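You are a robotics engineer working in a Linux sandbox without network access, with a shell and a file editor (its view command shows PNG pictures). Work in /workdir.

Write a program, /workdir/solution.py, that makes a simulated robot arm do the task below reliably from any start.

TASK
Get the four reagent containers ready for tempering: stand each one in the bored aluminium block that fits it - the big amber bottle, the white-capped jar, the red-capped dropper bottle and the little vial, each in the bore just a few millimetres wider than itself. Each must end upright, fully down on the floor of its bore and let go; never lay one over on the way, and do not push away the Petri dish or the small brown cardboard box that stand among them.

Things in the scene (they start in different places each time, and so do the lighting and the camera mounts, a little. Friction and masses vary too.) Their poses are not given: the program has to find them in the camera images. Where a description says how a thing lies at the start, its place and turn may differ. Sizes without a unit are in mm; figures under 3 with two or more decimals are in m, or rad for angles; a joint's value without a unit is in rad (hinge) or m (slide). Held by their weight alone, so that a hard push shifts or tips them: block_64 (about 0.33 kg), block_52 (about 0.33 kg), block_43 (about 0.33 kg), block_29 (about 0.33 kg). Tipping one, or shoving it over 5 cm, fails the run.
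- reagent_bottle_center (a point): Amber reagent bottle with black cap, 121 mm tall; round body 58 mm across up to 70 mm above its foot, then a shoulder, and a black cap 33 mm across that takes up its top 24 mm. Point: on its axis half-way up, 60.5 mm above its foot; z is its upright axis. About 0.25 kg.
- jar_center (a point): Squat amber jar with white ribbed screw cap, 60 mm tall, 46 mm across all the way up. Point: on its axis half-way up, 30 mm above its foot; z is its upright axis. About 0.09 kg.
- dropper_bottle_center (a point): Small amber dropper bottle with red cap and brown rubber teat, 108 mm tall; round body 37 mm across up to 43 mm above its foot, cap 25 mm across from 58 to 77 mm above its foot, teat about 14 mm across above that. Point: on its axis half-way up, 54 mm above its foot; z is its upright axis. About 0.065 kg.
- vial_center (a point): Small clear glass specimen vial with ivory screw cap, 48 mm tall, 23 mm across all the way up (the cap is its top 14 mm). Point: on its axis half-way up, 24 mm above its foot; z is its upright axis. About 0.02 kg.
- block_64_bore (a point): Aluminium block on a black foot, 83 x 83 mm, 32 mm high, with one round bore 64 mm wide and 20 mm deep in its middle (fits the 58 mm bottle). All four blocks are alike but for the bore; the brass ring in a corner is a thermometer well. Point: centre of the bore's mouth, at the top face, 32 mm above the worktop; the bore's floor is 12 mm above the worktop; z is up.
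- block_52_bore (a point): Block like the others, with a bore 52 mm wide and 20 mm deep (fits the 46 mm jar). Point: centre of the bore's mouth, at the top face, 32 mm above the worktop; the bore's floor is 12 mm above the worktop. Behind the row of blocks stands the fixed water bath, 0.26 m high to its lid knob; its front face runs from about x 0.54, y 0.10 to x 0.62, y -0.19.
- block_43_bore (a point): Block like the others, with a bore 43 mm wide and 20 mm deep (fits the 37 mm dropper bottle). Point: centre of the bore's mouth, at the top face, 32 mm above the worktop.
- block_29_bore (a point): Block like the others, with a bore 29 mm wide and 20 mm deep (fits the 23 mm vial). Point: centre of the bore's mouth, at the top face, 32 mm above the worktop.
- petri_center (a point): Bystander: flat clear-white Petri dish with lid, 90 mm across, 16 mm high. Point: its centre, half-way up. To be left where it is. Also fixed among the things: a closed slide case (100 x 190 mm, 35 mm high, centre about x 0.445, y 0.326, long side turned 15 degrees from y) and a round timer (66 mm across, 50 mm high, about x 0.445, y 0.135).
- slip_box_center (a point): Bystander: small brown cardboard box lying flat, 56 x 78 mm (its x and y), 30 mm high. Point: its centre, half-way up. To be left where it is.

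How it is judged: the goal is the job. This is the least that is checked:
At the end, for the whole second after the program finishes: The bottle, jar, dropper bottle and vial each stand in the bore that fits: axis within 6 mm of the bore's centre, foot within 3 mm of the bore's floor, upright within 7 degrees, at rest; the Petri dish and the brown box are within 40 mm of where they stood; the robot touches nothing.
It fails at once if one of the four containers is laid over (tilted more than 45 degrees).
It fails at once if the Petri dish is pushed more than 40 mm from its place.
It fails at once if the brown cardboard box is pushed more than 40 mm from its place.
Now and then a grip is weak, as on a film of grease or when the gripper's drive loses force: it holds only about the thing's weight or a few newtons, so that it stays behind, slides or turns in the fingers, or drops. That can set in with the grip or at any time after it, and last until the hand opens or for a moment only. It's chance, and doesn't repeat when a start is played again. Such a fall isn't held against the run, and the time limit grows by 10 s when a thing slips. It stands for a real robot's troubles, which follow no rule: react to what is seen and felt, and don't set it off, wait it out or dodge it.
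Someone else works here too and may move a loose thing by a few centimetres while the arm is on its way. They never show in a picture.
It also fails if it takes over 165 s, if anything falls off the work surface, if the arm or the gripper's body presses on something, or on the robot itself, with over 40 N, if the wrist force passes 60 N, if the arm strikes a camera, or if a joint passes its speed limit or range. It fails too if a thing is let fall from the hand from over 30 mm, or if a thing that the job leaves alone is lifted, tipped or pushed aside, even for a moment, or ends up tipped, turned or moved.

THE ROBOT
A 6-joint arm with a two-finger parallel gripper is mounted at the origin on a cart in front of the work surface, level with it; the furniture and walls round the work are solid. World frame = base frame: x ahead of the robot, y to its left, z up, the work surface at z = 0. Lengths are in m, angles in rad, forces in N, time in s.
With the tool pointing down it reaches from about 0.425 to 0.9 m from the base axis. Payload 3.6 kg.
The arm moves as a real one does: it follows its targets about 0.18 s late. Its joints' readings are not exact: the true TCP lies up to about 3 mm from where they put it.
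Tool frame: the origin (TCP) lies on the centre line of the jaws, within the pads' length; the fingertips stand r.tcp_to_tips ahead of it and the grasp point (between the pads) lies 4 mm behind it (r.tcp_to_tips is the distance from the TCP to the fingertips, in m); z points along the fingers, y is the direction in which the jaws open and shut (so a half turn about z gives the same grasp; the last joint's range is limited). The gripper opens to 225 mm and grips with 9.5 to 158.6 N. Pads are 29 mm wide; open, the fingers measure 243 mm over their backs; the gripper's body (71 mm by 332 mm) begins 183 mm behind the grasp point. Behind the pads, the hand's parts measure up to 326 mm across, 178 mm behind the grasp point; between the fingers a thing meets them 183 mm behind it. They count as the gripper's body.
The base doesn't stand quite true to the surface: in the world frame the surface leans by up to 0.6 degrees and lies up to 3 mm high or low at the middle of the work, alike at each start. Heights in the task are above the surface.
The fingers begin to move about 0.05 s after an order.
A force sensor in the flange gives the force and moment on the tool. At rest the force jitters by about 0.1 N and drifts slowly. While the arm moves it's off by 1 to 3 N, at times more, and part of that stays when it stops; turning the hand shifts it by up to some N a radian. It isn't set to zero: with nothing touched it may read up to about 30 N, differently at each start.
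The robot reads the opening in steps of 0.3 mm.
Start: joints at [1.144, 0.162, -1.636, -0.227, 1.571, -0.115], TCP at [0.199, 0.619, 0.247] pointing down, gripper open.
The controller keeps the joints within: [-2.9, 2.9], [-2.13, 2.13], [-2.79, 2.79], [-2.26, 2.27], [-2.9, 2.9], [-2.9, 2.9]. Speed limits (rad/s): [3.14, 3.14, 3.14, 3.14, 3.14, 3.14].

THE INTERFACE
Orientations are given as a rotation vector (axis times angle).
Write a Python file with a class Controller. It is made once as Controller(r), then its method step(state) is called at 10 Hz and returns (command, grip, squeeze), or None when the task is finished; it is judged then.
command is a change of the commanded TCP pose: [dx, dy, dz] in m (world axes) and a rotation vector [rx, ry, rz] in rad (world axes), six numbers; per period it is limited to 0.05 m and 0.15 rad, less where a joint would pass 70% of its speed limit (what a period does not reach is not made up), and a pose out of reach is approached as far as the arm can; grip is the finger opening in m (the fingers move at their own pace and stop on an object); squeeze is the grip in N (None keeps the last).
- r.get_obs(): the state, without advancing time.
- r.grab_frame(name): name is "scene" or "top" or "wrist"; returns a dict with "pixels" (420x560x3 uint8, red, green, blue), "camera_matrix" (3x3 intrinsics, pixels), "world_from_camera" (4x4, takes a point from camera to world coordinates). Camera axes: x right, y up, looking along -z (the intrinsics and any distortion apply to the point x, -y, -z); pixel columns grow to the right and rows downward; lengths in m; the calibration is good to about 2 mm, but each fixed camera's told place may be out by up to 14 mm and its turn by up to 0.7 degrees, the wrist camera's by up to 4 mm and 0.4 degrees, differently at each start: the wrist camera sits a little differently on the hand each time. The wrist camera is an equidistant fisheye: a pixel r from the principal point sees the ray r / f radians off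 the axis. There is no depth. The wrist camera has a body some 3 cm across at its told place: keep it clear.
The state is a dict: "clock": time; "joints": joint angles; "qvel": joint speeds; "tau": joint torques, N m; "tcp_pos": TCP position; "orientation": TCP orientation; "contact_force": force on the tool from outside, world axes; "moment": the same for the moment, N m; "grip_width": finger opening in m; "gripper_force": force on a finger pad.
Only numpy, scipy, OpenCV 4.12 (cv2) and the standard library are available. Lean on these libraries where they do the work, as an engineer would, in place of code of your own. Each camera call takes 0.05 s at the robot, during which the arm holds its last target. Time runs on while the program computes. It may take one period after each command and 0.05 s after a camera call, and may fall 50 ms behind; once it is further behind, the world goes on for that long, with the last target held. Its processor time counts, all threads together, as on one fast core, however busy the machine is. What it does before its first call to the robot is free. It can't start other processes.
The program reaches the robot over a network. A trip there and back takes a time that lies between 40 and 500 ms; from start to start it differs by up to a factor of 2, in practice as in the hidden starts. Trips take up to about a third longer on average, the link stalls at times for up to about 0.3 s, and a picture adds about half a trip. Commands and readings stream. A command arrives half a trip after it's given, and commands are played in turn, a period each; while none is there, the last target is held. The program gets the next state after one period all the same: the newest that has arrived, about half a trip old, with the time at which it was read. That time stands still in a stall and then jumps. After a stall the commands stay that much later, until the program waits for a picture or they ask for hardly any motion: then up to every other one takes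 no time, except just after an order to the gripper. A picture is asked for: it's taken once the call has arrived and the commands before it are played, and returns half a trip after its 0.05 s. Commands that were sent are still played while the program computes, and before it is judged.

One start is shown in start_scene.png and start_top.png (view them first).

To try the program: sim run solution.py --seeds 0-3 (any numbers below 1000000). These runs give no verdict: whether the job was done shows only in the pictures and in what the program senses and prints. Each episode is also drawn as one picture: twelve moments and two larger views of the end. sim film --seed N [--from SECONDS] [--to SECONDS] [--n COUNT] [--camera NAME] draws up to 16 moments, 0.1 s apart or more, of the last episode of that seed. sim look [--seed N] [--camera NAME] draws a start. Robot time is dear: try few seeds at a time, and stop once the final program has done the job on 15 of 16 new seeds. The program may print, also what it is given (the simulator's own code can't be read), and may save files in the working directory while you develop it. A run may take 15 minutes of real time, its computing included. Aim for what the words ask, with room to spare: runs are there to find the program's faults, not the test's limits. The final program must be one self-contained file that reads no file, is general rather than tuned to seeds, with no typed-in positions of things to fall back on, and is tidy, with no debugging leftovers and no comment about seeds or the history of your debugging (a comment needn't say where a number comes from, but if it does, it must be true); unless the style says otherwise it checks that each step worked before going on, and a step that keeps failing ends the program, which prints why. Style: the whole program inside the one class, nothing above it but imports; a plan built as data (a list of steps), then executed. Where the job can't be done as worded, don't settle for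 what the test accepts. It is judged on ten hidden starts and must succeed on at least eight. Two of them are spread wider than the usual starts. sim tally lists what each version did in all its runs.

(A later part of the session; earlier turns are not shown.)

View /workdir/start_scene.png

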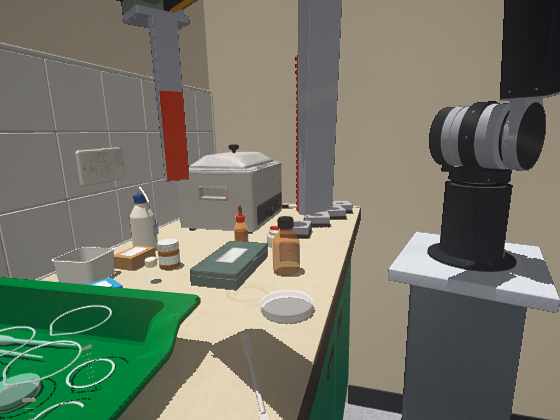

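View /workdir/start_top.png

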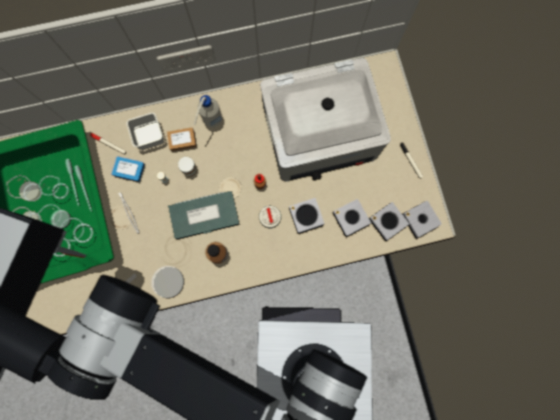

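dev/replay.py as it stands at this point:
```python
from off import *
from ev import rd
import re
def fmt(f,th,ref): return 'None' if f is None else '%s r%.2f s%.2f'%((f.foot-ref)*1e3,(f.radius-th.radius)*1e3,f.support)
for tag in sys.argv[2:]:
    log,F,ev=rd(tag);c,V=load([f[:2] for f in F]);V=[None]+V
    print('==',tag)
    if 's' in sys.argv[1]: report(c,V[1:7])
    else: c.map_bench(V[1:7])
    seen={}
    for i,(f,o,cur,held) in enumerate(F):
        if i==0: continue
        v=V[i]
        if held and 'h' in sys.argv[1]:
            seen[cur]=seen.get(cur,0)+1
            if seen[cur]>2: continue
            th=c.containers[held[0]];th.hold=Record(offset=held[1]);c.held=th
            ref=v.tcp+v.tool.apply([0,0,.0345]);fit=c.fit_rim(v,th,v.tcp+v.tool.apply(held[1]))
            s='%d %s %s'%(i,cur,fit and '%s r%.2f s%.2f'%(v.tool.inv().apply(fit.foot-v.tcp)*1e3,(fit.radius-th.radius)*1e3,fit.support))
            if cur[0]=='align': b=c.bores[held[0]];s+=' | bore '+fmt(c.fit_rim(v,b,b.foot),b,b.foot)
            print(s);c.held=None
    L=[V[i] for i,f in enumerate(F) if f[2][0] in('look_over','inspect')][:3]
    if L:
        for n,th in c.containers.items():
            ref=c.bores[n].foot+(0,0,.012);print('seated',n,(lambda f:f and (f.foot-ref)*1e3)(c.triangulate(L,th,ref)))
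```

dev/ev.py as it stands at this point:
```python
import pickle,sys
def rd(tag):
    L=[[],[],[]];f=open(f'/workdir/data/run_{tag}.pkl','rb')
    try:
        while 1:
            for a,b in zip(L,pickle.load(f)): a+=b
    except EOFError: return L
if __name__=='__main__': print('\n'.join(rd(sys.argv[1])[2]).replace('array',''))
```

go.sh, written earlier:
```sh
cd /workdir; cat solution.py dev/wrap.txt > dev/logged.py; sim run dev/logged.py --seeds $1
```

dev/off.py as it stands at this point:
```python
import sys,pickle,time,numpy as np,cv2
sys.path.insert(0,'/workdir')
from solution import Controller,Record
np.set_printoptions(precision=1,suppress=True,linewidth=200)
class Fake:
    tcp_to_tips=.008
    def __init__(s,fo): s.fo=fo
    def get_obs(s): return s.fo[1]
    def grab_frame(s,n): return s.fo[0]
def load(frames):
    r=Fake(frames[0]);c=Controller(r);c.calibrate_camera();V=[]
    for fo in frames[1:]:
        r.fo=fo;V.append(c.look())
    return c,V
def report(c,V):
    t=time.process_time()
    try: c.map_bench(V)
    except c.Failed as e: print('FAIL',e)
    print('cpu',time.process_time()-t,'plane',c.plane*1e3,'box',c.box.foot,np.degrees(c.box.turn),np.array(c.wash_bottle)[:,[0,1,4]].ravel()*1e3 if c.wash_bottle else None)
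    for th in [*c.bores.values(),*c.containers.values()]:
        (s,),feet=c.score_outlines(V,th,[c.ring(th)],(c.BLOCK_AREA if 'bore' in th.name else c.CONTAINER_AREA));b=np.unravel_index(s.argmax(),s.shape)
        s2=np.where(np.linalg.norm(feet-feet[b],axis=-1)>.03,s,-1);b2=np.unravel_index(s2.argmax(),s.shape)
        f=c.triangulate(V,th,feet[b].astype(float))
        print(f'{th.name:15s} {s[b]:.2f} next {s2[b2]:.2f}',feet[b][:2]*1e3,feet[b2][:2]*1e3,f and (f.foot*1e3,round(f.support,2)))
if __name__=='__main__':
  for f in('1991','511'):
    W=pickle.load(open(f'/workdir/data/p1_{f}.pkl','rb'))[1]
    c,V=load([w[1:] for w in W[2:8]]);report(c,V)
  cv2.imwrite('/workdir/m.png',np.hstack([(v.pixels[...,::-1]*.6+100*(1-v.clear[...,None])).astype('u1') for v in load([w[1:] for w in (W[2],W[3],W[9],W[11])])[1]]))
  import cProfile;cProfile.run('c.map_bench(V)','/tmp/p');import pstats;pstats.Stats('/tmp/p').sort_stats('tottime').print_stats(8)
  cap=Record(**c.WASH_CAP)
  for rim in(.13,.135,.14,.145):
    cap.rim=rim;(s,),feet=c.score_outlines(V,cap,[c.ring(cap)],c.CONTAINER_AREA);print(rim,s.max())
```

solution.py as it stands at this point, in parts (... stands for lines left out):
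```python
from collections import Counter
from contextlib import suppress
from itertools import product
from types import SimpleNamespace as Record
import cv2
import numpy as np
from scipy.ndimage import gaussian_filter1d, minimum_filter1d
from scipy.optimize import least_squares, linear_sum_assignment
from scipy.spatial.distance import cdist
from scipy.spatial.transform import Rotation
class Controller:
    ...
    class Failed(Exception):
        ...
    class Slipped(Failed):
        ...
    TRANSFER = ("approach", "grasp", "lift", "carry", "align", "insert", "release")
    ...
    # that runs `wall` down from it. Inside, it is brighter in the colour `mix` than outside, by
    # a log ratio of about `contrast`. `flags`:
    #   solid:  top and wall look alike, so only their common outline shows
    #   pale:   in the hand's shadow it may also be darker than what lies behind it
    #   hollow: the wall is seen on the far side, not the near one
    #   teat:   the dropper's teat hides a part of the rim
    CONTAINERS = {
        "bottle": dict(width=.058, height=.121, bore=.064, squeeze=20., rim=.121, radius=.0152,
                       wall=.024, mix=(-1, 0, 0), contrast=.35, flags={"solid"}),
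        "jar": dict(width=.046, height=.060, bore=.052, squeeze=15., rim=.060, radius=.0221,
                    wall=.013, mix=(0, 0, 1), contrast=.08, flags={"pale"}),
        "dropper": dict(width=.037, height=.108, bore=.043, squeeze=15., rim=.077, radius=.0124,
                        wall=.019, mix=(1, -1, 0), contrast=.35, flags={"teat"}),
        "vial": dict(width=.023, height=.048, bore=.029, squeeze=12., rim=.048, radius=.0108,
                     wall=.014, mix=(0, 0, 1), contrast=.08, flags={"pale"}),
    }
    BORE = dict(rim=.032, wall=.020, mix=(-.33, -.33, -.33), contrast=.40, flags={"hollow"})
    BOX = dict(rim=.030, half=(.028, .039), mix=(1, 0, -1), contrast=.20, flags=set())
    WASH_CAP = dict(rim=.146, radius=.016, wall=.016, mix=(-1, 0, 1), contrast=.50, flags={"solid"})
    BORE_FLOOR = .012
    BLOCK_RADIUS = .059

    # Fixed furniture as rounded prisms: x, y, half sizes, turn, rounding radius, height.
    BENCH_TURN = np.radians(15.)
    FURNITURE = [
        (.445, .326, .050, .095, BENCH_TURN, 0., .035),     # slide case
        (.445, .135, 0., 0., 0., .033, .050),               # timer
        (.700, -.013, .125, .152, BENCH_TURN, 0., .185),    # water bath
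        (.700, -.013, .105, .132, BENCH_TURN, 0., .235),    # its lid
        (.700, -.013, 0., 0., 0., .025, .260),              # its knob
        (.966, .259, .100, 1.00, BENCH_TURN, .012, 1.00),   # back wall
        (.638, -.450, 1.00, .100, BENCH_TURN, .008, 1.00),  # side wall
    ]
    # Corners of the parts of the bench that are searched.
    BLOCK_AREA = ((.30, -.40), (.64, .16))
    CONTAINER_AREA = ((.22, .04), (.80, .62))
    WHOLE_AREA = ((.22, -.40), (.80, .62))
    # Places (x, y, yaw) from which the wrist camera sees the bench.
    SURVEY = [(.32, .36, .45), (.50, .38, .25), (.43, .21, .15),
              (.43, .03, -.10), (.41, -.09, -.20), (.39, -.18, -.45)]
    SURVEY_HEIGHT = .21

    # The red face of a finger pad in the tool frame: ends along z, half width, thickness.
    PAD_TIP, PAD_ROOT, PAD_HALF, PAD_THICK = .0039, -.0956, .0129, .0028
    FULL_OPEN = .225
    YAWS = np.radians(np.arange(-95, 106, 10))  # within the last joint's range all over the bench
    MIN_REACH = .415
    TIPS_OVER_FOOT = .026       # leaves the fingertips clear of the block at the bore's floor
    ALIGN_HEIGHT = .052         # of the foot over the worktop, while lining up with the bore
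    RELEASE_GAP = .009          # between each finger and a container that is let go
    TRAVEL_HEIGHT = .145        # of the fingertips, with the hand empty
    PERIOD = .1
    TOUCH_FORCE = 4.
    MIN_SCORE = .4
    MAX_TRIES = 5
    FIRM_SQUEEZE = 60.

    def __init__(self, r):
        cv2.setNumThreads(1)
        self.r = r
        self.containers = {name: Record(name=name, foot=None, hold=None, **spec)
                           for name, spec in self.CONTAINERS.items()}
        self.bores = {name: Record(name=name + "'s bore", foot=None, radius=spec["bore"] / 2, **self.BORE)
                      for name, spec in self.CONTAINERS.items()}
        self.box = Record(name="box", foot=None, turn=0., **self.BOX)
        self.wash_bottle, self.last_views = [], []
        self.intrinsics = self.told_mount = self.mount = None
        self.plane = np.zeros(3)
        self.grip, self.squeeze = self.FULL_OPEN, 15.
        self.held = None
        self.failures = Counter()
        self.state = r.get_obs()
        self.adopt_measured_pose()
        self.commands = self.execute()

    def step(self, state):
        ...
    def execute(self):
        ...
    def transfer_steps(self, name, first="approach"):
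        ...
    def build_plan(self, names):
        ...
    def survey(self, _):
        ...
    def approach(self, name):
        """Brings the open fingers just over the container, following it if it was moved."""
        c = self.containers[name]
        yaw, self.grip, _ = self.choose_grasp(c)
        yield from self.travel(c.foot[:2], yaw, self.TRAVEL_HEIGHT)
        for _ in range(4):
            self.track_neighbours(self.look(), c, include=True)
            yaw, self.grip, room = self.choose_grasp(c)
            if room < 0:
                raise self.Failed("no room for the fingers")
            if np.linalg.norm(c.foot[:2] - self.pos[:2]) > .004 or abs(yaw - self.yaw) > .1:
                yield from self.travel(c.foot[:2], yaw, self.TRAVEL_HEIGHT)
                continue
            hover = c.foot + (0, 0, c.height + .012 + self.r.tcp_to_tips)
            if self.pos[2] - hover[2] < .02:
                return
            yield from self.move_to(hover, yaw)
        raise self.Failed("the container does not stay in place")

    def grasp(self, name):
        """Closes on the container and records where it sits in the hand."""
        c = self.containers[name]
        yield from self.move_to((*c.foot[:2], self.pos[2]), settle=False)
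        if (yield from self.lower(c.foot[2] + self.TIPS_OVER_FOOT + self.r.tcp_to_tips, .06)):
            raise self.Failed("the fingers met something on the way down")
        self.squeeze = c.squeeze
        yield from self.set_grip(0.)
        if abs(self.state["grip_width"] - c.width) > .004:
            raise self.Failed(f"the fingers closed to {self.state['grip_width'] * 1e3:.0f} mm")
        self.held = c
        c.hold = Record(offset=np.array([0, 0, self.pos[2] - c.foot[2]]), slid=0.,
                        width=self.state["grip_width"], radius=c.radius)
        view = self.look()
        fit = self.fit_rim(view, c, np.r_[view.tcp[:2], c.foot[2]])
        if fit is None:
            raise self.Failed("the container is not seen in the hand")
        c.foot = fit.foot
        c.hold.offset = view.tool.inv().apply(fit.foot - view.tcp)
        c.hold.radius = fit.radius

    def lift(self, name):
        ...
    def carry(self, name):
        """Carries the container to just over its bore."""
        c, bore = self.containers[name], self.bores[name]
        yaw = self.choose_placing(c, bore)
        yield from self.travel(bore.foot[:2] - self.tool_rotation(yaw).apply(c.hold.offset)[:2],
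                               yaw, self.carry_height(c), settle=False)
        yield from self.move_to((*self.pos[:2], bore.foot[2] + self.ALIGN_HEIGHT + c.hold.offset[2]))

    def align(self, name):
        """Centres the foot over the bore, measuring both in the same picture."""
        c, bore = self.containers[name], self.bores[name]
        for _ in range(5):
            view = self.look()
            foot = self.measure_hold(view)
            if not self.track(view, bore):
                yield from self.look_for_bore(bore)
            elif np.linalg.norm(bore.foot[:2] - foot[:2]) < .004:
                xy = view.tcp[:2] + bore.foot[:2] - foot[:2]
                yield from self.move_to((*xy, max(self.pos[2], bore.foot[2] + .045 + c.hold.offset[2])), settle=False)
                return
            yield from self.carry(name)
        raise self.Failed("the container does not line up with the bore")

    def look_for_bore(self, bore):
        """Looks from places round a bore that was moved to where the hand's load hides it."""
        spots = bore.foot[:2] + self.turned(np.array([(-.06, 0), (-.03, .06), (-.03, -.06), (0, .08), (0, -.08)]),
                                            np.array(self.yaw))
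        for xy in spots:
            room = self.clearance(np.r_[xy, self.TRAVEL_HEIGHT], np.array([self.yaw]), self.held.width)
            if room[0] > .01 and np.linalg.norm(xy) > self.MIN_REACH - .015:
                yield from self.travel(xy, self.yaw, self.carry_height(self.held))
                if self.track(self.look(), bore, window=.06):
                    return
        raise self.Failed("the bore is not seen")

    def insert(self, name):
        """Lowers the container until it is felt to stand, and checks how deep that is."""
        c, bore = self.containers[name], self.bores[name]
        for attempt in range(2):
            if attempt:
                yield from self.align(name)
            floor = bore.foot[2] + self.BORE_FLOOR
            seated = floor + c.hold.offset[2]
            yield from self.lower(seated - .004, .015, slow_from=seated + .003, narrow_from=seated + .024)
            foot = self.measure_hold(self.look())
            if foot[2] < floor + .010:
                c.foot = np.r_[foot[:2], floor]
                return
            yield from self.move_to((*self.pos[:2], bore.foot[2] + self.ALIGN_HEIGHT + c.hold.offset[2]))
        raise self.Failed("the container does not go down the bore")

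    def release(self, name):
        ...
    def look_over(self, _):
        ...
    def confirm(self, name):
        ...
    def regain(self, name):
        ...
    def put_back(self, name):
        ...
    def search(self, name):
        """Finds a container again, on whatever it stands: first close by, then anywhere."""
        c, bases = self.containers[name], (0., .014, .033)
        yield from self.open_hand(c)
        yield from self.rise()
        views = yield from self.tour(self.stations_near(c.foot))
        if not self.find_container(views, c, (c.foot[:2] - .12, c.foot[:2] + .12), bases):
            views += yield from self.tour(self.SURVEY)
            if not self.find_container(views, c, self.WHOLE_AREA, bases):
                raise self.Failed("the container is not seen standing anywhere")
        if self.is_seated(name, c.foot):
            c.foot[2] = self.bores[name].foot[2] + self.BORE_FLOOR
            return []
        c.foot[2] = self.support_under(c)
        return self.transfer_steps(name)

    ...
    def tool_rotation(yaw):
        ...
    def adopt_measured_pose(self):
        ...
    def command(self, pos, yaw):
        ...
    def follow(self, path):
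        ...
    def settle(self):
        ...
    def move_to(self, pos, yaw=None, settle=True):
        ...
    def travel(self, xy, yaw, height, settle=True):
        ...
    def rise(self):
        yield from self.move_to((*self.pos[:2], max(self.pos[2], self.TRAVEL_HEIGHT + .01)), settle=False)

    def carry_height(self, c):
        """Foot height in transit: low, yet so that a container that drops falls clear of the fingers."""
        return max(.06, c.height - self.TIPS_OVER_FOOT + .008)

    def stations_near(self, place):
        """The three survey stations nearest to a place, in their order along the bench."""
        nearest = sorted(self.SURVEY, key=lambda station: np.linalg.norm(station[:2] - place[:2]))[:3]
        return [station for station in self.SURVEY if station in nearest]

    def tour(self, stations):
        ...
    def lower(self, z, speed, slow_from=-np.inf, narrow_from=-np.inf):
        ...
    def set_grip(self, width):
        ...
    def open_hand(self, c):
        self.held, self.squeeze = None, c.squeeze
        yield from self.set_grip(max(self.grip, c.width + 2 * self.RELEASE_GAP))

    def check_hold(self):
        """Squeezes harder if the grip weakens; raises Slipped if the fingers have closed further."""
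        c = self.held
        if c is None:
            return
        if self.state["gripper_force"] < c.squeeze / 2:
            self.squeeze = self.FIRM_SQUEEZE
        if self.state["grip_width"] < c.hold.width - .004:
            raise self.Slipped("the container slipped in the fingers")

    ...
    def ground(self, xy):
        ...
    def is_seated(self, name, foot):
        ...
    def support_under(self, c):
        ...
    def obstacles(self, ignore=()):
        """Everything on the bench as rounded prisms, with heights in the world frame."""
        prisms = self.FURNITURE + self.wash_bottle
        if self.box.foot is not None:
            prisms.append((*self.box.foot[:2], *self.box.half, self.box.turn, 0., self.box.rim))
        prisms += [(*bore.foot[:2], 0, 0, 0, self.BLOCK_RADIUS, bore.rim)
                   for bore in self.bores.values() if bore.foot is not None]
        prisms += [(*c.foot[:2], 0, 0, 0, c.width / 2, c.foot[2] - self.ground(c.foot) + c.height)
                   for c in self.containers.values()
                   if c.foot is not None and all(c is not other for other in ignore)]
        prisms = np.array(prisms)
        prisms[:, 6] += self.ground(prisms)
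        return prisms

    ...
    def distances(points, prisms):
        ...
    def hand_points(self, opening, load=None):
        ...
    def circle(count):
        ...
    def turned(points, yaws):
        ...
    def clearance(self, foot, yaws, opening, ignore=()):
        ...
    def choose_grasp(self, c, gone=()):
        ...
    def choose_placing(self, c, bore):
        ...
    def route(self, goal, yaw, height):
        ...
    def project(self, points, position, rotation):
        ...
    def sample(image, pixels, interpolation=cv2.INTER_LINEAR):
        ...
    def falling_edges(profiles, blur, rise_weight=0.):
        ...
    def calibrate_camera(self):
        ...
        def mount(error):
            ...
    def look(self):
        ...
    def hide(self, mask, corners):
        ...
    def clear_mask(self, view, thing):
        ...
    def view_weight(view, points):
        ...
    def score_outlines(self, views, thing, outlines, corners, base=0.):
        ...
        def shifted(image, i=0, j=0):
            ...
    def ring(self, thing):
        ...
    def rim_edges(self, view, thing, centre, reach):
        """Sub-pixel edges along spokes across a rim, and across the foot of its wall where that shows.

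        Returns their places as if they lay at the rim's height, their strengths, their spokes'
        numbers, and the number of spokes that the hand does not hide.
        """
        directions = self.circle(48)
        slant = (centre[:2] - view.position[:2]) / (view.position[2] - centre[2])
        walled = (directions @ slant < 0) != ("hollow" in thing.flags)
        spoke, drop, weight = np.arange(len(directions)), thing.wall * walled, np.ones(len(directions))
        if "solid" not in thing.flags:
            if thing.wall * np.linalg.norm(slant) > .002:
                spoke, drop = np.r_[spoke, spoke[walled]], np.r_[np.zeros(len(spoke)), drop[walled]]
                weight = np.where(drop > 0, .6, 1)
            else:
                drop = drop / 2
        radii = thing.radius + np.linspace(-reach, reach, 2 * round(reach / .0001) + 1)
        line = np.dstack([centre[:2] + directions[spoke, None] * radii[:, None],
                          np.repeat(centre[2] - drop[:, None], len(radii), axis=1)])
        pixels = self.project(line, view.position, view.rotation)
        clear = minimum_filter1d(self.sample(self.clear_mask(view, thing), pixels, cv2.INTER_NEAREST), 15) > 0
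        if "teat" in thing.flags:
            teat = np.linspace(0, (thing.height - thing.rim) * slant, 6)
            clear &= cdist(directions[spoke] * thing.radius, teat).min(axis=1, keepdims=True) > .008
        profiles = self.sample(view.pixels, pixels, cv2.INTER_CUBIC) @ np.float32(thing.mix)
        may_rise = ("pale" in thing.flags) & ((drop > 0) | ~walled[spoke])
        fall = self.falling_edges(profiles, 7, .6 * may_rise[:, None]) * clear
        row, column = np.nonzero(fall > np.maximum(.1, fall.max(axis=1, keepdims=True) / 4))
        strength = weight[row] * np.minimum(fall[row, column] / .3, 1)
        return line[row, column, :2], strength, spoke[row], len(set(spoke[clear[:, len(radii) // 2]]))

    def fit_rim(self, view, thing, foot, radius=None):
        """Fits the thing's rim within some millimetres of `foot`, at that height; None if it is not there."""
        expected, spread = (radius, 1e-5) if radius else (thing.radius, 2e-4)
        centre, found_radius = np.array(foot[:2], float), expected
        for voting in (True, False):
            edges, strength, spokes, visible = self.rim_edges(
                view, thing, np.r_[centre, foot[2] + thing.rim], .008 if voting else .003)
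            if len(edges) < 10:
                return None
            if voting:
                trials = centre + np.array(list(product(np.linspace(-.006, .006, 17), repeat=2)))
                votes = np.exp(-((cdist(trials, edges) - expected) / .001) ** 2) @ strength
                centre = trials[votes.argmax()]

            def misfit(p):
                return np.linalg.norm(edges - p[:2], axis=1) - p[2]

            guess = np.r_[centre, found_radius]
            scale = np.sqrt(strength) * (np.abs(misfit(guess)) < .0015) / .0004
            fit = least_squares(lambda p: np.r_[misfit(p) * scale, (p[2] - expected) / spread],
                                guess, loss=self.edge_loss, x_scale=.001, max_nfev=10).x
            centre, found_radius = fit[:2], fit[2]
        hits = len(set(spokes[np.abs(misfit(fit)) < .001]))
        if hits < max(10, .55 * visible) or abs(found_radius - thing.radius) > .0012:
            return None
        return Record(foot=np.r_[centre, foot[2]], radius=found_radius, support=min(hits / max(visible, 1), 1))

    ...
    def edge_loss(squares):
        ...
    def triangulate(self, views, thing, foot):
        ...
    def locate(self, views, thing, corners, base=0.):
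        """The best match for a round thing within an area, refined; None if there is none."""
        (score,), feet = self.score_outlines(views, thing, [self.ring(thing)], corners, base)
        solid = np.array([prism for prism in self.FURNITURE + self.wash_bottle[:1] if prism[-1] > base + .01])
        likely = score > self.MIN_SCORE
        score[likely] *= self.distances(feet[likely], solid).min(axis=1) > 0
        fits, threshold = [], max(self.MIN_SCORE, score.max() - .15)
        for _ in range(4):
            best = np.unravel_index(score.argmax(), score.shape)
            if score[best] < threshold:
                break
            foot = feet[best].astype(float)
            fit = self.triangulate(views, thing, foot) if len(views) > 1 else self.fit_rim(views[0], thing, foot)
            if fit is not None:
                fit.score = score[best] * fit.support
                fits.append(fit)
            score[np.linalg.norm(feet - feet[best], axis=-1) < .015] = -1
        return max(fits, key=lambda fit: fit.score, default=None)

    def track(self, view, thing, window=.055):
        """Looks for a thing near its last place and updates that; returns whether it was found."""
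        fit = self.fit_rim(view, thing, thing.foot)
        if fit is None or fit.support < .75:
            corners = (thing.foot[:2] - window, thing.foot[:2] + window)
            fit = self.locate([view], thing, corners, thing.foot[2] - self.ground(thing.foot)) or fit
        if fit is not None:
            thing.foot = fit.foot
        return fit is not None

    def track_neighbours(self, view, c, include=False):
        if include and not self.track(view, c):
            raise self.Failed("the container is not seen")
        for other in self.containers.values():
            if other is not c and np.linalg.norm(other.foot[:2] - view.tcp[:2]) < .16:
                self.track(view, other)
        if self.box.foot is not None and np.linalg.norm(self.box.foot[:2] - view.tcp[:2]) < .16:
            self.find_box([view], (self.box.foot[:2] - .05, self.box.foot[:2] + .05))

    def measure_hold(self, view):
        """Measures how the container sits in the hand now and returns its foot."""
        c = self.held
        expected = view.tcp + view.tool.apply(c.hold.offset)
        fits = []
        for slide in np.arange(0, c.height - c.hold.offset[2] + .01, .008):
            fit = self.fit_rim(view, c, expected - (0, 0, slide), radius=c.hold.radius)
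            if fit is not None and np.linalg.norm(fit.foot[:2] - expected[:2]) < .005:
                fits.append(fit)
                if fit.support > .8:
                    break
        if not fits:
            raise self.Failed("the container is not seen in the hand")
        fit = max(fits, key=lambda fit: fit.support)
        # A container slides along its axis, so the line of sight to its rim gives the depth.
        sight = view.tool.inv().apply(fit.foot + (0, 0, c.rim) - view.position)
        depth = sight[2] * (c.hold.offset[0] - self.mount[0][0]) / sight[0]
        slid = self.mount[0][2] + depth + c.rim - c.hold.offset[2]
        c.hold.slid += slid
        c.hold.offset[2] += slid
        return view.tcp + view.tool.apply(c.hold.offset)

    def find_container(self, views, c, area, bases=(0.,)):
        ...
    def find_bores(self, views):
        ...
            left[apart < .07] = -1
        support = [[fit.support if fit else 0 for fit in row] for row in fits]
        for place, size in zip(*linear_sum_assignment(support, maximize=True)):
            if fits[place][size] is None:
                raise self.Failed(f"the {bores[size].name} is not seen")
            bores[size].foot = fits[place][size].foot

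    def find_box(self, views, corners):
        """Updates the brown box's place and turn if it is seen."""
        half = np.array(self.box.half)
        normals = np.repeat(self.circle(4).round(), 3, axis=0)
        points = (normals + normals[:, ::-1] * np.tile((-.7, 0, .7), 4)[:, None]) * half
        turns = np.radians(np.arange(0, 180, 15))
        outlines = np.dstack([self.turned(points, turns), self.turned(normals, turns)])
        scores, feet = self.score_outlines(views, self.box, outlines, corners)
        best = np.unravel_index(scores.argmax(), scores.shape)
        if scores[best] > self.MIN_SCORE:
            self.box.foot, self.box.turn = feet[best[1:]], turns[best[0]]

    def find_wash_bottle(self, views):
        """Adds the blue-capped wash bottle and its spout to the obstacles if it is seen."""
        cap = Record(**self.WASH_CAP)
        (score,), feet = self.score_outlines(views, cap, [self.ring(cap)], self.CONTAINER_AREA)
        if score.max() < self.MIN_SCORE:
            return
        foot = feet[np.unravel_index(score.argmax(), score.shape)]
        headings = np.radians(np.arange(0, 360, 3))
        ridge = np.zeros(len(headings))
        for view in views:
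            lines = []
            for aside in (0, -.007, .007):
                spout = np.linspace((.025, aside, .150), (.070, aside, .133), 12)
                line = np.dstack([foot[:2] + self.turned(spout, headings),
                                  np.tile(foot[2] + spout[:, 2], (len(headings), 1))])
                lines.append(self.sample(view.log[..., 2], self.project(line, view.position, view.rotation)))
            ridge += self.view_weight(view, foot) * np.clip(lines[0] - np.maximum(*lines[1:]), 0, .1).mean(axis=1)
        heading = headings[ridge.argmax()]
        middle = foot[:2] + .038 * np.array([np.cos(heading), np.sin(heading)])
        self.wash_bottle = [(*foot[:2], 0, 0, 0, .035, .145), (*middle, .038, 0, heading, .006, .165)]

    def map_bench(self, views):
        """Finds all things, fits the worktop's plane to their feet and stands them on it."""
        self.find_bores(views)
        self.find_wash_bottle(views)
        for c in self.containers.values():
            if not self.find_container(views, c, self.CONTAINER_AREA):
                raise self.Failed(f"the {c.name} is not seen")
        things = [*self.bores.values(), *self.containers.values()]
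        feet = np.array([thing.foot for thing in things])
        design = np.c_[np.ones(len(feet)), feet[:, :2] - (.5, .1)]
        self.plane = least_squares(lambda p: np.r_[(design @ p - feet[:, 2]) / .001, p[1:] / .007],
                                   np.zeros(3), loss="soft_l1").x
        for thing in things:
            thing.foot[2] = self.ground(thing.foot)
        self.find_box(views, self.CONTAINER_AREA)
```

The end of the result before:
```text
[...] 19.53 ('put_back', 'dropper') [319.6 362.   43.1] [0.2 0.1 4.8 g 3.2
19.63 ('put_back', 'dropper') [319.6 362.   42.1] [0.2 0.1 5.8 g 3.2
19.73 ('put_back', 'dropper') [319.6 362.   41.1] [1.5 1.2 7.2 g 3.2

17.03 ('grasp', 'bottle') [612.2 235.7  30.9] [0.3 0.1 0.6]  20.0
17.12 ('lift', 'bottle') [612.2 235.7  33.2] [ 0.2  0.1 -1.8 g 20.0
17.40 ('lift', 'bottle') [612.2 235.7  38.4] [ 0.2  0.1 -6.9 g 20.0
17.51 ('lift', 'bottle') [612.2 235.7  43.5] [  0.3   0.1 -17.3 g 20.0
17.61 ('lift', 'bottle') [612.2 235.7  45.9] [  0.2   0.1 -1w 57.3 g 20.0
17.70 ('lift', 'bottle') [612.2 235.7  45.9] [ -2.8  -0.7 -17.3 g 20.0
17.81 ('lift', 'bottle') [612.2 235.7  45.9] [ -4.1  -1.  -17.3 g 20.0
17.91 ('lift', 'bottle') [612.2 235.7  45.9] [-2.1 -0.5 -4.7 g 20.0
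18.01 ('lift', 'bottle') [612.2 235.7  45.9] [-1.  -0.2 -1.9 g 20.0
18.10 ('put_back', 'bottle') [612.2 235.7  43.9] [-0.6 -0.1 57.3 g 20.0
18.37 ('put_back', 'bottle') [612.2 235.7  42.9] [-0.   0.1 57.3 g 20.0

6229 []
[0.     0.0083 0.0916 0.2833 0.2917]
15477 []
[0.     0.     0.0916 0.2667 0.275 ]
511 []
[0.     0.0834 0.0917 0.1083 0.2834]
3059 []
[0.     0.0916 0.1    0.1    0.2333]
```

```bash
cd /workdir; python3 - <<'E'
exec(open('dev/ed.py').read())
rep("\n    FIRM_SQUEEZE = 60.","")
cut('''        """Squeezes harder''',"            raise self.Slipped",'''        """Raises Slipped if the fingers have closed further on what they hold."""
        if self.held and self.state["grip_width"] < self.held.hold.width - .004:
''')
rep("self.held, self.squeeze = None, c.squeeze","self.held = None")
rep("rim=.121, radius=.0152,\n                       wall=.024","rim=.1205, radius=.0152,\n                       wall=.022")
rep("rim=.077, radius=.0124,\n                        wall=.019","rim=.0755, radius=.0124,\n                        wall=.017")
rep("TOUCH_FORCE = 4.","TOUCH_FORCE = 5.")
cut("        for _ in range(5):\n            view = self.look()","    def look_for_bore",'''        just_seen = False
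        for _ in range(4):
            view = self.look()
            foot = self.measure_hold(view)
            if not (self.track(view, bore) or just_seen):
                yield from self.look_for_bore(bore)
                just_seen = True
            elif np.linalg.norm(bore.foot[:2] - foot[:2]) < .005:
                xy = view.tcp[:2] + bore.foot[:2] - foot[:2]
                yield from self.move_to((*xy, self.hover_height(c, bore)), settle=False)
                return
            yield from self.carry(name)
        raise self.Failed("the container does not line up with the bore")

''')
rep("bore.foot[2] + self.ALIGN_HEIGHT + c.hold.offset[2]","self.hover_height(c, bore)")
rep("    def stations_near",'''    def hover_height(self, c, bore):
        return bore.foot[2] + self.ALIGN_HEIGHT + c.hold.offset[2]

    def stations_near''')
cut("            fit = self.locate([view]","        if fit is not None:\n            thing.foot",'''            moved = self.locate([view], thing, corners, thing.foot[2] - self.ground(thing.foot))
            if moved is not None and moved.support > .7:
                fit = moved
''')
cut("        fits = []\n        for slide","        # A container slides",'''        fits = []
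        for slide in np.arange(0, c.height - c.hold.offset[2] + .01, .008):
            fit = self.fit_rim(view, c, expected - (0, 0, slide), radius=c.hold.radius)
            if fit is not None and np.linalg.norm(fit.foot[:2] - expected[:2]) < .0035:
                fits.append(fit)
                if fit.support > (.8 if slide else .7):
                    break
        if not fits:
            raise self.Failed("the container is not seen in the hand")
        fit = max(fits, key=lambda fit: fit.support)
''')
rep("            if other is not c and np.linalg.norm(other.foot[:2] - view.tcp[:2]) < .16:","            if other is not c and np.linalg.norm(other.foot[:2] - view.tcp[:2]) < .16:")
rep('''    def track_neighbours(self, view, c, include=False):
        if include and not self.track(view, c):
            raise self.Failed("the container is not seen")
''','''    def track_neighbours(self, view, c):
        """Updates the loose things that stand near enough to be in the fingers' way."""
''')
rep("            self.track_neighbours(self.look(), c, include=True)\n",'''            view = self.look()
            if not self.track(view, c):
                raise self.Failed("the container is not seen")
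            self.track_neighbours(view, c)
''')
save()
E
python3 dev/replay.py h 6229 15477 511 3059 1991 | awk '/None/ || /s0\.[5-7]/ || /==/ || /seated/' ; time sh dev/go.sh 3-6
```

```text
== 6229
40 ('lift', 'vial') [-0.4 -0.3 34.6] r0.06 s0.74
41 ('align', 'vial') [-0.6 -0.6 35. ] r0.09 s0.74 | bore [-0.9 -1.3  0. ] r-0.07 s0.96
== 15477
10 ('lift', 'bottle') [ 5.2 -1.3 34.6] r-0.35 s0.73
seated bottle [ 1.3 -1.2 -0.9]
seated jar [ 0.7 -0.  -0.1]
seated dropper [ 1.  -1.   0.5]
seated vial [ 1.7  0.  -0.6]
== 511
25 ('grasp', 'vial') [ 0.1 -0.6 34. ] r0.09 s0.79
26 ('lift', 'vial') [ 0.1 -0.4 34.5] r0.11 s0.76
seated bottle [ 0.9 -1.2 -0.8]
seated jar [ 1.4 -0.1 -1.4]
seated dropper [ 0.7  0.  -1.1]
seated vial [1.2 0.3 0.4]
== 3059
seated bottle [ 1.3 -0.2 -0.8]
seated jar [0.9 0.2 1.8]
seated dropper [ 1.4 -0.3 -1.2]
seated vial [ 0.4  0.6 -0.2]
== 1991
15 ('grasp', 'vial') [ 0.1  0.1 34. ] r0.04 s0.69
19 ('grasp', 'vial') [-0.3 -0.1 34. ] r0.05 s0.79
24 ('lift', 'vial') [-0.3 -0.  34.6] r-0.01 s0.79
25 ('align', 'vial') [-0.3 -0.  34.6] r0.07 s0.79 | bore [-0.5  0.2  0. ] r-0.16 s1.00
seated bottle [ 1.  -0.9 -0.6]
seated jar [ 2.  -0.3 -0.4]
seated dropper [ 3.5 -0.3  0.1]
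seated vial [ 1.5 -0.1  0.7]
seed 3: ran (93.62 s, 2.4 s of it while the program computed)
  peaks (forces smoothed over 0.04 s; joint_speed as a share of its limit): {'wrist_N': 24.74, 'joint_speed': 0.39}; upsets: ['reagent_bottle was moved 25 mm at 2.9 s']
  printed:
    Done after 92.0 s: all four containers stand in their bores.
    tag 6229 plane [-3.6  1.   3.7]
seed 4: ran (94.29 s, 1.44 s of it while the program computed)
  peaks (forces smoothed over 0.04 s; joint_speed as a share of its limit): {'wrist_N': 24.05, 'joint_speed': 0.49}
  printed:
    Done after 92.8 s: all four containers stand in their bores.
    tag 15477 plane [-3.7 -0.9  2.9]
seed 5: ran (84.91 s, 1.58 s of it while the program computed)
  peaks (forces smoothed over 0.04 s; joint_speed as a share of its limit): {'wrist_N': 4.14, 'joint_speed': 0.44}
  printed:
    19.3 s: approach (vial) failed: the container does not stay in place
    35.6 s: approach (vial) failed: the container does not stay in place
    51.8 s: approach (vial) failed: the container does not stay in place
    67.6 s: approach (vial) failed: the container does not stay in place
    83.5 s: approach (vial) failed: the container does not stay in place
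    Giving up: approach (vial) keeps failing.
    tag 3059 plane [-3.9  0.1  2.5]
seed 6: ran (95.02 s, 1.64 s of it while the program computed)
  peaks (forces smoothed over 0.04 s; joint_speed as a share of its limit): {'wrist_N': 21.82, 'joint_speed': 0.39}
  printed:
    17.4 s: lift (dropper) failed: the grip is weak
    Done after 93.4 s: all four containers stand in their bores.
    tag 6938 plane [-4.   2.7  2.7]
seed 3 drawn, picture: /workdir/pics/film_14_3.png
seed 4 drawn, picture: /workdir/pics/film_14_4.png
seed 5 drawn, picture: /workdir/pics/film_14_5.png
seed 6 drawn, picture: /workdir/pics/film_14_6.png
4 run

real	6m36.131s
user	0m0.055s
sys	0m0.012s
```

```bash
cd /workdir; python3 dev/ev.py 3059 | sed -n '/approach/,$p' | head -24; python3 - <<'E'
import sys;sys.path.insert(0,'dev')
from ev import rd
import numpy as np
L=rd('3059')[0]
for s,p,y,g,c in L[95:190:6]: print(round(s['clock'],1),(p*1e3).round(),round(np.degrees(y)),g)
E
```

View /workdir/pics/film_14_5.png

```text
8.9 #6 approach vial
12.7 #7     fit vial (([613. , 273.3,  -3.4]), 'd', ([ 1.2, -1.5,  0. ]), 'r-0.31 s1.00')
12.7 #7     fit bottle (([566.7, 350.3,  -3.2]), 'd', ([ 0.4, -1.6,  0. ]), 'r-0.03 s1.00')
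14.2 #8     fit vial (([613.2, 273.1,  -3.4]), 'd', ([ 0.1, -0.2,  0. ]), 'r-0.28 s1.00')
14.2 #8     fit bottle None
14.2 #8     fit bottle (([602.4, 314.3,  -3.2]), 'd', ([-0.8,  4.1,  0. ]), 'r0.03 s1.00')
16.5 #9     fit vial (([614. , 272.8,  -3.4]), 'd', ([ 0.8, -0.3,  0. ]), 'r-0.33 s0.94')
16.5 #9     fit bottle None
16.5 #9     fit bottle (([566.4, 351. ,  -3.2]), 'd', ([-3.5,  6.1,  0. ]), 'r0.20 s1.00')
18.0 #10     fit vial (([613.2, 273.3,  -3.4]), 'd', ([-0.8,  0.5,  0. ]), 'r-0.23 s0.96')
18.0 #10     fit bottle (([565.7, 350.7,  -3.2]), 'd', ([-0.6, -0.2,  0. ]), 'r0.03 s1.00')
19.3 #10 search vial
26.7 #13     fit vial (([612.1, 275. ,  -3.4]), 'd', ([-1.1,  0.2,  0. ]), 'r-0.11 s1.00')
26.7 #13     fit vial (([613.9, 274.1,  -3.4]), 'd', ([ 0.8, -0.7,  0. ]), 'r-0.05 s1.00')
26.7 #13     fit vial (([611. , 276.1,  -3.4]), 'd', ([-2.2,  1.4,  0. ]), 'r0.17 s1.00')
26.7 #13     fit vial (([609.5, 272.8,  10.6]), 'd', ([-2.1, -1.9,  0. ]), 'r-0.39 s1.00')
26.7 #13     fit vial (([613.4, 277.5,  10.6]), 'd', ([1.8, 2.7, 0. ]), 'r-0.31 s1.00')
26.7 #13     fit vial (([608.3, 267.8,  10.6]), 'd', ([-3.4, -6.9,  0. ]), 'r-0.12 s0.98')
26.7 #13 approach vial
28.8 #14     fit vial (([613.1, 273.3,  -3.4]), 'd', ([ 0.8, -1.4,  0. ]), 'r-0.30 s1.00')
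28.8 #14     fit bottle None
28.8 #14     fit bottle None
28.8 #14     fit bottle (([597.4, 319.6,  -3.2]), 'd', ([4.2, 2.9, 0. ]), 'r-0.05 s0.71')
28.8 #14     fit bottle (([610.8, 332.6,  -3.2]), 'd', ([5.5, 2.4, 0. ]), 'r0.03 s0.72')
11.6 [532. 199. 199.] -30 0.047
12.2 [612. 275. 195.] -35 0.047
12.9 [612. 275. 174.] -35 0.047
13.5 [613. 273.  65.] -35 0.047
14.1 [613. 273.  65.] -35 0.047
14.8 [613. 273. 146.] -35 0.047
15.4 [613. 273. 151.] -58 0.047
16.0 [613. 273. 151.] -75 0.047
16.8 [613. 273. 151.] -70 0.047
17.4 [614. 273. 150.] -45 0.047
18.0 [614. 273. 145.] -45 0.047
18.7 [613. 273.  65.] -45 0.047
19.3 [613. 273.  65.] -45 0.047
19.9 [613. 273. 150.] -45 0.047
20.5 [613. 273. 210.] -45 0.047
21.1 [557. 327. 215.] -27 0.047
```

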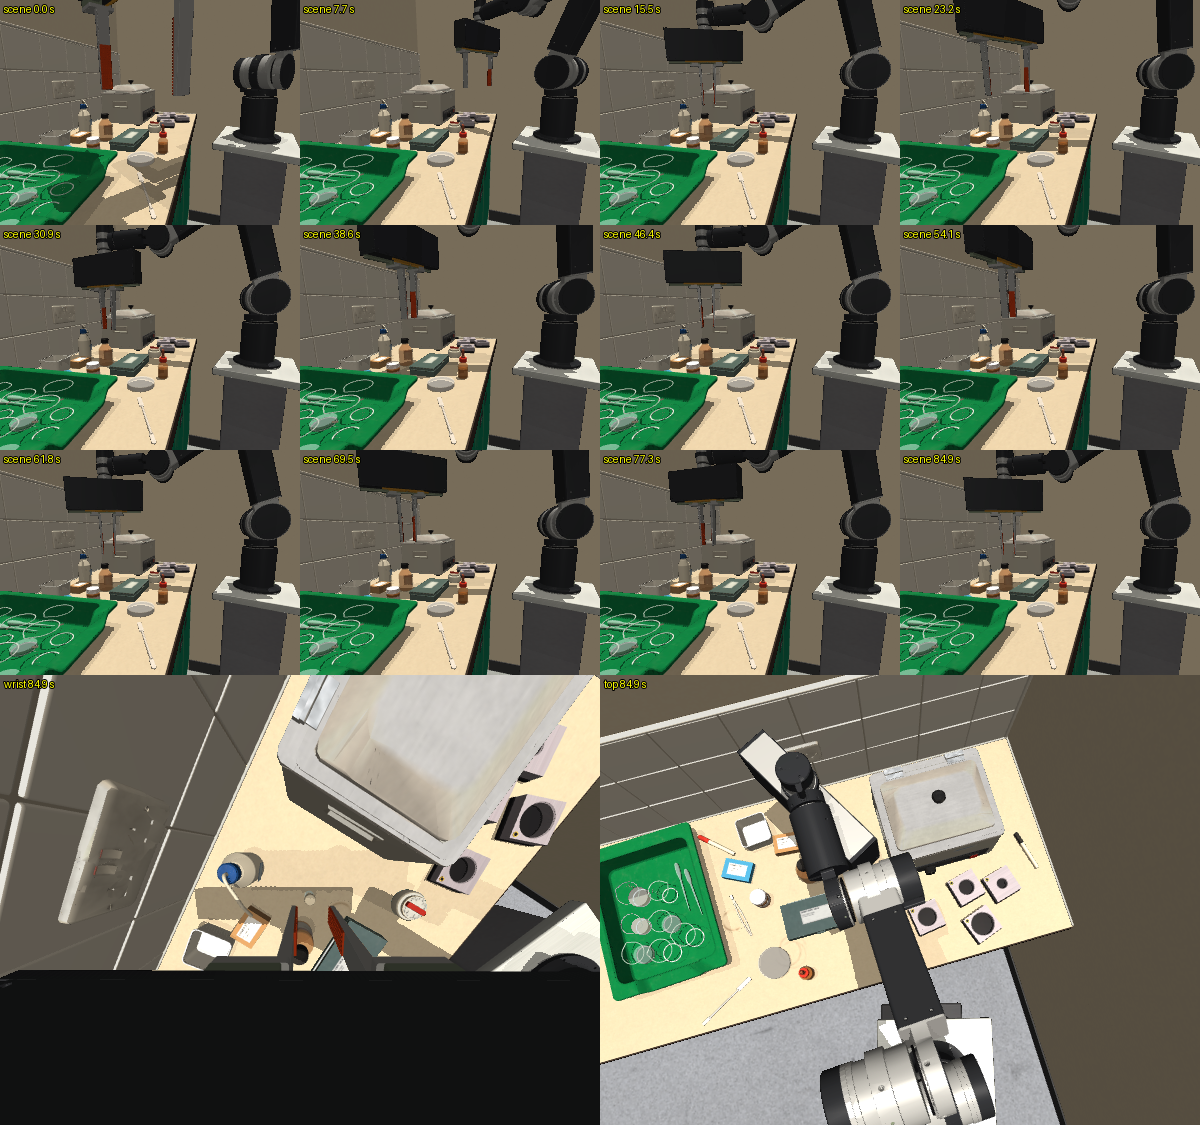

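```bash
cd /workdir; python3 - <<'E'
exec(open('dev/ed.py').read())
rep("radius=found_radius, support=min(hits / max(visible, 1), 1))","radius=found_radius,\n                      support=min(hits / max(visible, 1), 1), arc=hits / self.SPOKES)")
rep("directions = self.circle(48)","directions = self.circle(self.SPOKES)")
rep("    MIN_SCORE =","    SPOKES = 48\n    MIN_SCORE =")
rep("moved.support > .7:","moved.support > .7 and moved.arc > .55:")
rep('''            if other is not c and np.linalg.norm(other.foot[:2] - view.tcp[:2]) < .16:
                self.track(view, other)
        if self.box.foot is not None and np.linalg.norm(self.box.foot[:2] - view.tcp[:2]) < .16:
            self.find_box([view], (self.box.foot[:2] - .05, self.box.foot[:2] + .05))
''','''            if other is not c and self.is_near_and_in_sight(view, other, other.radius):
                self.track(view, other)
        if self.box.foot is not None and self.is_near_and_in_sight(view, self.box, .035):
            self.find_box([view], (self.box.foot[:2] - .05, self.box.foot[:2] + .05), .55)

    def is_near_and_in_sight(self, view, thing, radius):
        rim = thing.foot + np.c_[self.circle(12) * radius, np.full(12, thing.rim)]
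        clear = self.sample(view.clear, self.project(rim[None], view.position, view.rotation), cv2.INTER_NEAREST)
        return np.linalg.norm(thing.foot[:2] - view.tcp[:2]) < .14 and clear.mean() > .7
''')
rep("def find_box(self, views, corners):","def find_box(self, views, corners, min_score):")
rep("if scores[best] > self.MIN_SCORE:\n            self.box","if scores[best] > min_score:\n            self.box")
rep("self.find_box(views, self.CONTAINER_AREA)","self.find_box(views, self.CONTAINER_AREA, self.MIN_SCORE)")
rep('''            yaw, self.grip, room = self.choose_grasp(c)
''','''            if self.clearance(c.foot, np.array([yaw]), self.grip, [c])[0] < min(room, .010) - .002:
                yaw, self.grip, room = self.choose_grasp(c)
''')
rep("yaw, self.grip, _ = self.choose_grasp(c)","yaw, self.grip, room = self.choose_grasp(c)")
rep(" or abs(yaw - self.yaw) > .1:"," or abs(yaw - self.yaw) > .01:")
rep('''        for _ in range(4):
            view = self.look()
            if not self.track(view, c)''','''        for _ in range(6):
            view = self.look()
            if not self.track(view, c)''')
rep('''        if self.is_seated(name, c.foot):
''','''        for other in self.containers.values():
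            if other is not c and np.linalg.norm(other.foot[:2] - c.foot[:2]) < .14:
                fit = self.locate(views, other, (other.foot[:2] - .06, other.foot[:2] + .06),
                                  other.foot[2] - self.ground(other.foot))
                if fit is not None:
                    other.foot[:2] = fit.foot[:2]
        if self.is_seated(name, c.foot):
''')
save()
E
cat > dev/box.py <<'E'
from off import *
from ev import rd
for tag in sys.argv[1:]:
    log,F,ev=rd(tag);c,V=load([f[:2] for f in F]);V=[None]+V
    so=c.score_outlines
    def spy(*a,**k):
        r=so(*a,**k);spy.m=r[0].max();return r
    c.score_outlines=spy;c.map_bench(V[1:7]);b0=c.box.foot.copy();print(tag,'box %.2f'%spy.m,b0*1e3,np.degrees(c.box.turn))
    for i,f in enumerate(F):
        if f[2][0]=='approach':
            v=V[i]
            if c.is_near_and_in_sight(v,c.box,.035): c.find_box([v],(b0[:2]-.05,b0[:2]+.05),.55);print('  ',i,'%.2f'%spy.m,(c.box.foot-b0)*1e3,np.degrees(c.box.turn))
            for o in c.containers.values():
                if o.name!=f[2][1] and c.is_near_and_in_sight(v,o,o.radius):
                    p=o.foot.copy();ok=c.track(v,o);d=np.linalg.norm(o.foot-p);o.foot=p
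                    if d>.004: print('   neighbour',i,o.name,ok,d)
E
python3 dev/box.py 3059 6229 15477 6938 511 1991
```

```text
3059 box 0.61 [655.  416.5  -3.3] 14.999999999999998
6229 box 0.47 [685.  419.5  -2.8] 14.999999999999998
   27 0.52 [0. 0. 0.] 14.999999999999998
   28 0.52 [0. 0. 0.] 14.999999999999998
15477 box 0.44 [595.  551.5  -3.1] 75.0
   14 0.40 [0. 0. 0.] 75.0
   15 0.41 [0. 0. 0.] 75.0
6938 box 0.68 [680.5 412.   -3.3] 75.0
   32 0.80 [ 2.5 -0.5  0.7] 75.0
511 box 0.72 [671.5 413.5  -3.4] 45.0
   7 0.89 [ 1.  -2.  -0.2] 45.0
1991 box 0.60 [652.  422.5  -3.1] 45.0
   7 0.76 [ 1.  -0.5  0. ] 45.0
   28 0.73 [1. 1. 0.] 45.0
   29 0.73 [1. 1. 0.] 45.0
```

```bash
cd /workdir; cat > dev/box2.py <<'E'
from off import *
from ev import rd
for tag in '3059 6229 15477 6938 511 1991'.split():
    log,F,ev=rd(tag);c,V=load([f[:2] for f in F[:7]]);c.plane=np.array([-.0039,.0011,.003]);V=V[:3]
    so=c.score_outlines
    def spy(*a,**k):
        r=so(*a,**k);spy.r=r;return r
    c.score_outlines=spy;o=[]
    for mix,con in(((1,0,-1),.2),((1,-1,0),.1),((1,-1.5,0),.15),((1,-1,-.5),.2)):
        c.box.mix,c.box.contrast=mix,con;c.find_box(V,((.5,.25),(.78,.62)),0);s=spy.r[0].max(0);s2=s[np.linalg.norm(spy.r[1]-c.box.foot,axis=-1)>.04].max()
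        o.append('%s %.2f/%.2f'%(c.box.foot[:2]*1e3,s.max(),s2))
    print(tag,o)
# blue box height from the outline of the top face in two views
def ortho(v,z):
    X,Y=np.meshgrid(np.arange(.76,.50,-.0005),np.arange(.64,.44,-.0005),indexing='ij')
    return c.sample(v.pixels[...,::-1],c.project(np.dstack([X,Y,X*0+z-.002]),v.position,v.rotation))
cv2.imwrite('/workdir/m.png',np.hstack([(ortho(V[1],z)+ortho(V[2],z))/2 for z in(.015,.022,.03,.04,.05)]).astype('u1'))
E
python3 dev/box2.py
```

View /workdir/m.png

```text
3059 ['[654.5 416.5] 0.64/0.44', '[654.5 416.5] 0.63/0.45', '[653.  416.5] 0.54/0.47', '[653.  416.5] 0.55/0.45']
6229 ['[687.5 418. ] 0.49/0.44', '[687.5 418. ] 0.48/0.45', '[596.  551.5] 0.45/0.41', '[596. 550.] 0.45/0.43']
15477 ['[596.  551.5] 0.45/0.43', '[596.  551.5] 0.45/0.42', '[596. 550.] 0.47/0.45', '[596. 550.] 0.48/0.45']
6938 ['[680. 412.] 0.69/0.45', '[680. 412.] 0.69/0.46', '[678.5 412. ] 0.64/0.47', '[678.5 412. ] 0.64/0.47']
511 ['[671.  413.5] 0.77/0.45', '[671.  413.5] 0.75/0.45', '[596.  551.5] 0.46/0.46', '[671. 412.] 0.54/0.46']
1991 ['[651.5 422.5] 0.64/0.43', '[651.5 422.5] 0.63/0.45', '[651.5 422.5] 0.51/0.41', '[651.5 422.5] 0.53/0.41']
```

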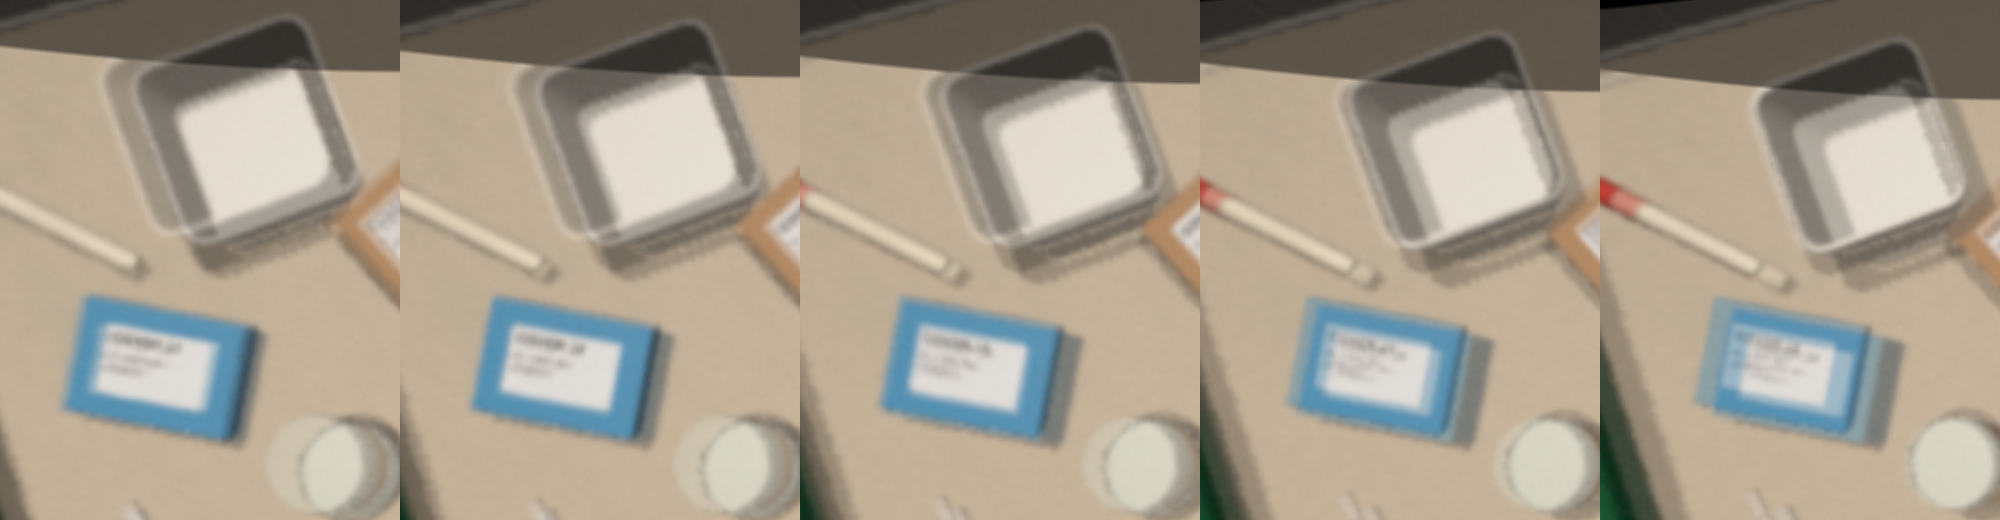

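```bash
cd /workdir; python3 - <<'E'
exec(open('dev/ed.py').read())
cut("    BOX = dict(","    WASH_CAP",'''    # Rectangular bystanders: brighter in `mix` inside the `outer` rectangle and outside the `inner`.
    BOXES = [
        dict(name="brown box", rim=.030, outer=(.028, .039), inner=(.018, .028), mix=(1, 0, -1), contrast=.20),
        dict(name="blue box", rim=.025, outer=(.028, .039), inner=(.018, .028), mix=(-1, 0, 1), contrast=.30),
        dict(name="weighing boat", rim=.052, outer=(.042, .042), inner=(.038, .038), mix=(0, 0, 1), contrast=.15),
    ]
''')
cut("        self.box = Record","        self.wash_bottle, self.last","        self.boxes = [Record(foot=None, turn=0., flags=set(), **spec) for spec in self.BOXES]\n")
cut("        if self.box.foot is not None:\n            prisms.append","        prisms += [(*bore",'''        prisms += [(*box.foot[:2], *box.outer, box.turn, .002, box.rim) for box in self.boxes if box.foot is not None]
''')
cut("        if self.box.foot is not None and self.is_near","    def is_near_and",'''        for box in self.boxes:
            if box.foot is not None and self.is_near_and_in_sight(view, box, .035):
                self.find_box([view], box, (box.foot[:2] - .05, box.foot[:2] + .05), .55)

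''')
cut("    def find_box(","    def find_wash_bottle",'''    def find_box(self, views, box, corners, min_score):
        """Updates a rectangular thing's place and turn if it is seen."""
        normals = np.repeat(self.circle(4).round(), 2, axis=0)
        square = normals + normals[:, ::-1] * np.tile((-.6, .6), 4)[:, None]
        turns = np.radians(np.arange(0, 90 if box.outer[0] == box.outer[1] else 180, 15))
        outlines = np.dstack([self.turned(np.vstack([square * box.outer, square * box.inner]), turns),
                              self.turned(np.vstack([normals, -normals]), turns)])
        scores, feet = self.score_outlines(views, box, outlines, corners)
        best = np.unravel_index(scores.argmax(), scores.shape)
        if scores[best] > min_score:
            box.foot, box.turn = feet[best[1:]], turns[best[0]]

''')
rep("        self.find_box(views, self.CONTAINER_AREA, self.MIN_SCORE)\n","        for box in self.boxes:\n            self.find_box(views[:3], box, self.BOX_AREA, .3)\n")
rep("    WHOLE_AREA =","    BOX_AREA = ((.45, .20), (.80, .62))\n    WHOLE_AREA =")
save()
E
cat > dev/box2.py <<'E'
from off import *
from ev import rd
for tag in '3059 6229 15477 6938 511 1991'.split():
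    log,F,ev=rd(tag);c,V=load([f[:2] for f in F[:7]]);c.plane=np.array([-.0039,.0011,.003]);V=V[:3]
    so=c.score_outlines
    def spy(*a,**k):
        r=so(*a,**k);spy.r=r;return r
    c.score_outlines=spy;o=[];t=time.process_time()
    for b in c.boxes:
        c.find_box(V,b,c.BOX_AREA,0);s=spy.r[0].max(0);s2=s[np.linalg.norm(spy.r[1]-b.foot,axis=-1)>.04].max()
        o.append('%s %d %.2f/%.2f'%(b.foot[:2]*1e3,np.degrees(b.turn),s.max(),s2))
    print(tag,o,time.process_time()-t)
E
sed -i "s/'box',c.box.foot,np.degrees(c.box.turn),//" dev/off.py; python3 dev/box2.py
```

```text
3059 ['[655.5 417.5] 14 0.79/0.31', '[576.  558.5] 165 0.73/0.23', '[792.  570.5] 14 0.32/0.29'] 0.6209881260000001
6229 ['[688.5 420.5] 29 0.61/0.29', '[576. 560.] 165 0.73/0.22', '[690. 512.] 14 0.35/0.33'] 0.8323364099999999
15477 ['[649.5 402.5] 59 0.58/0.30', '[576.  558.5] 165 0.75/0.21', '[789.  582.5] 14 0.32/0.32'] 0.7464960599999997
6938 ['[681.  411.5] 75 0.80/0.29', '[576.  558.5] 165 0.74/0.22', '[798. 548.] 14 0.29/0.29'] 0.4609256419999994
511 ['[670.5 413. ] 45 0.84/0.30', '[576.  558.5] 165 0.73/0.22', '[690.  510.5] 14 0.39/0.34'] 0.44277353700000077
1991 ['[652.5 423.5] 45 0.76/0.30', '[576.  558.5] 165 0.76/0.22', '[796.5 558.5] 14 0.36/0.28'] 0.44173420700000054
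```

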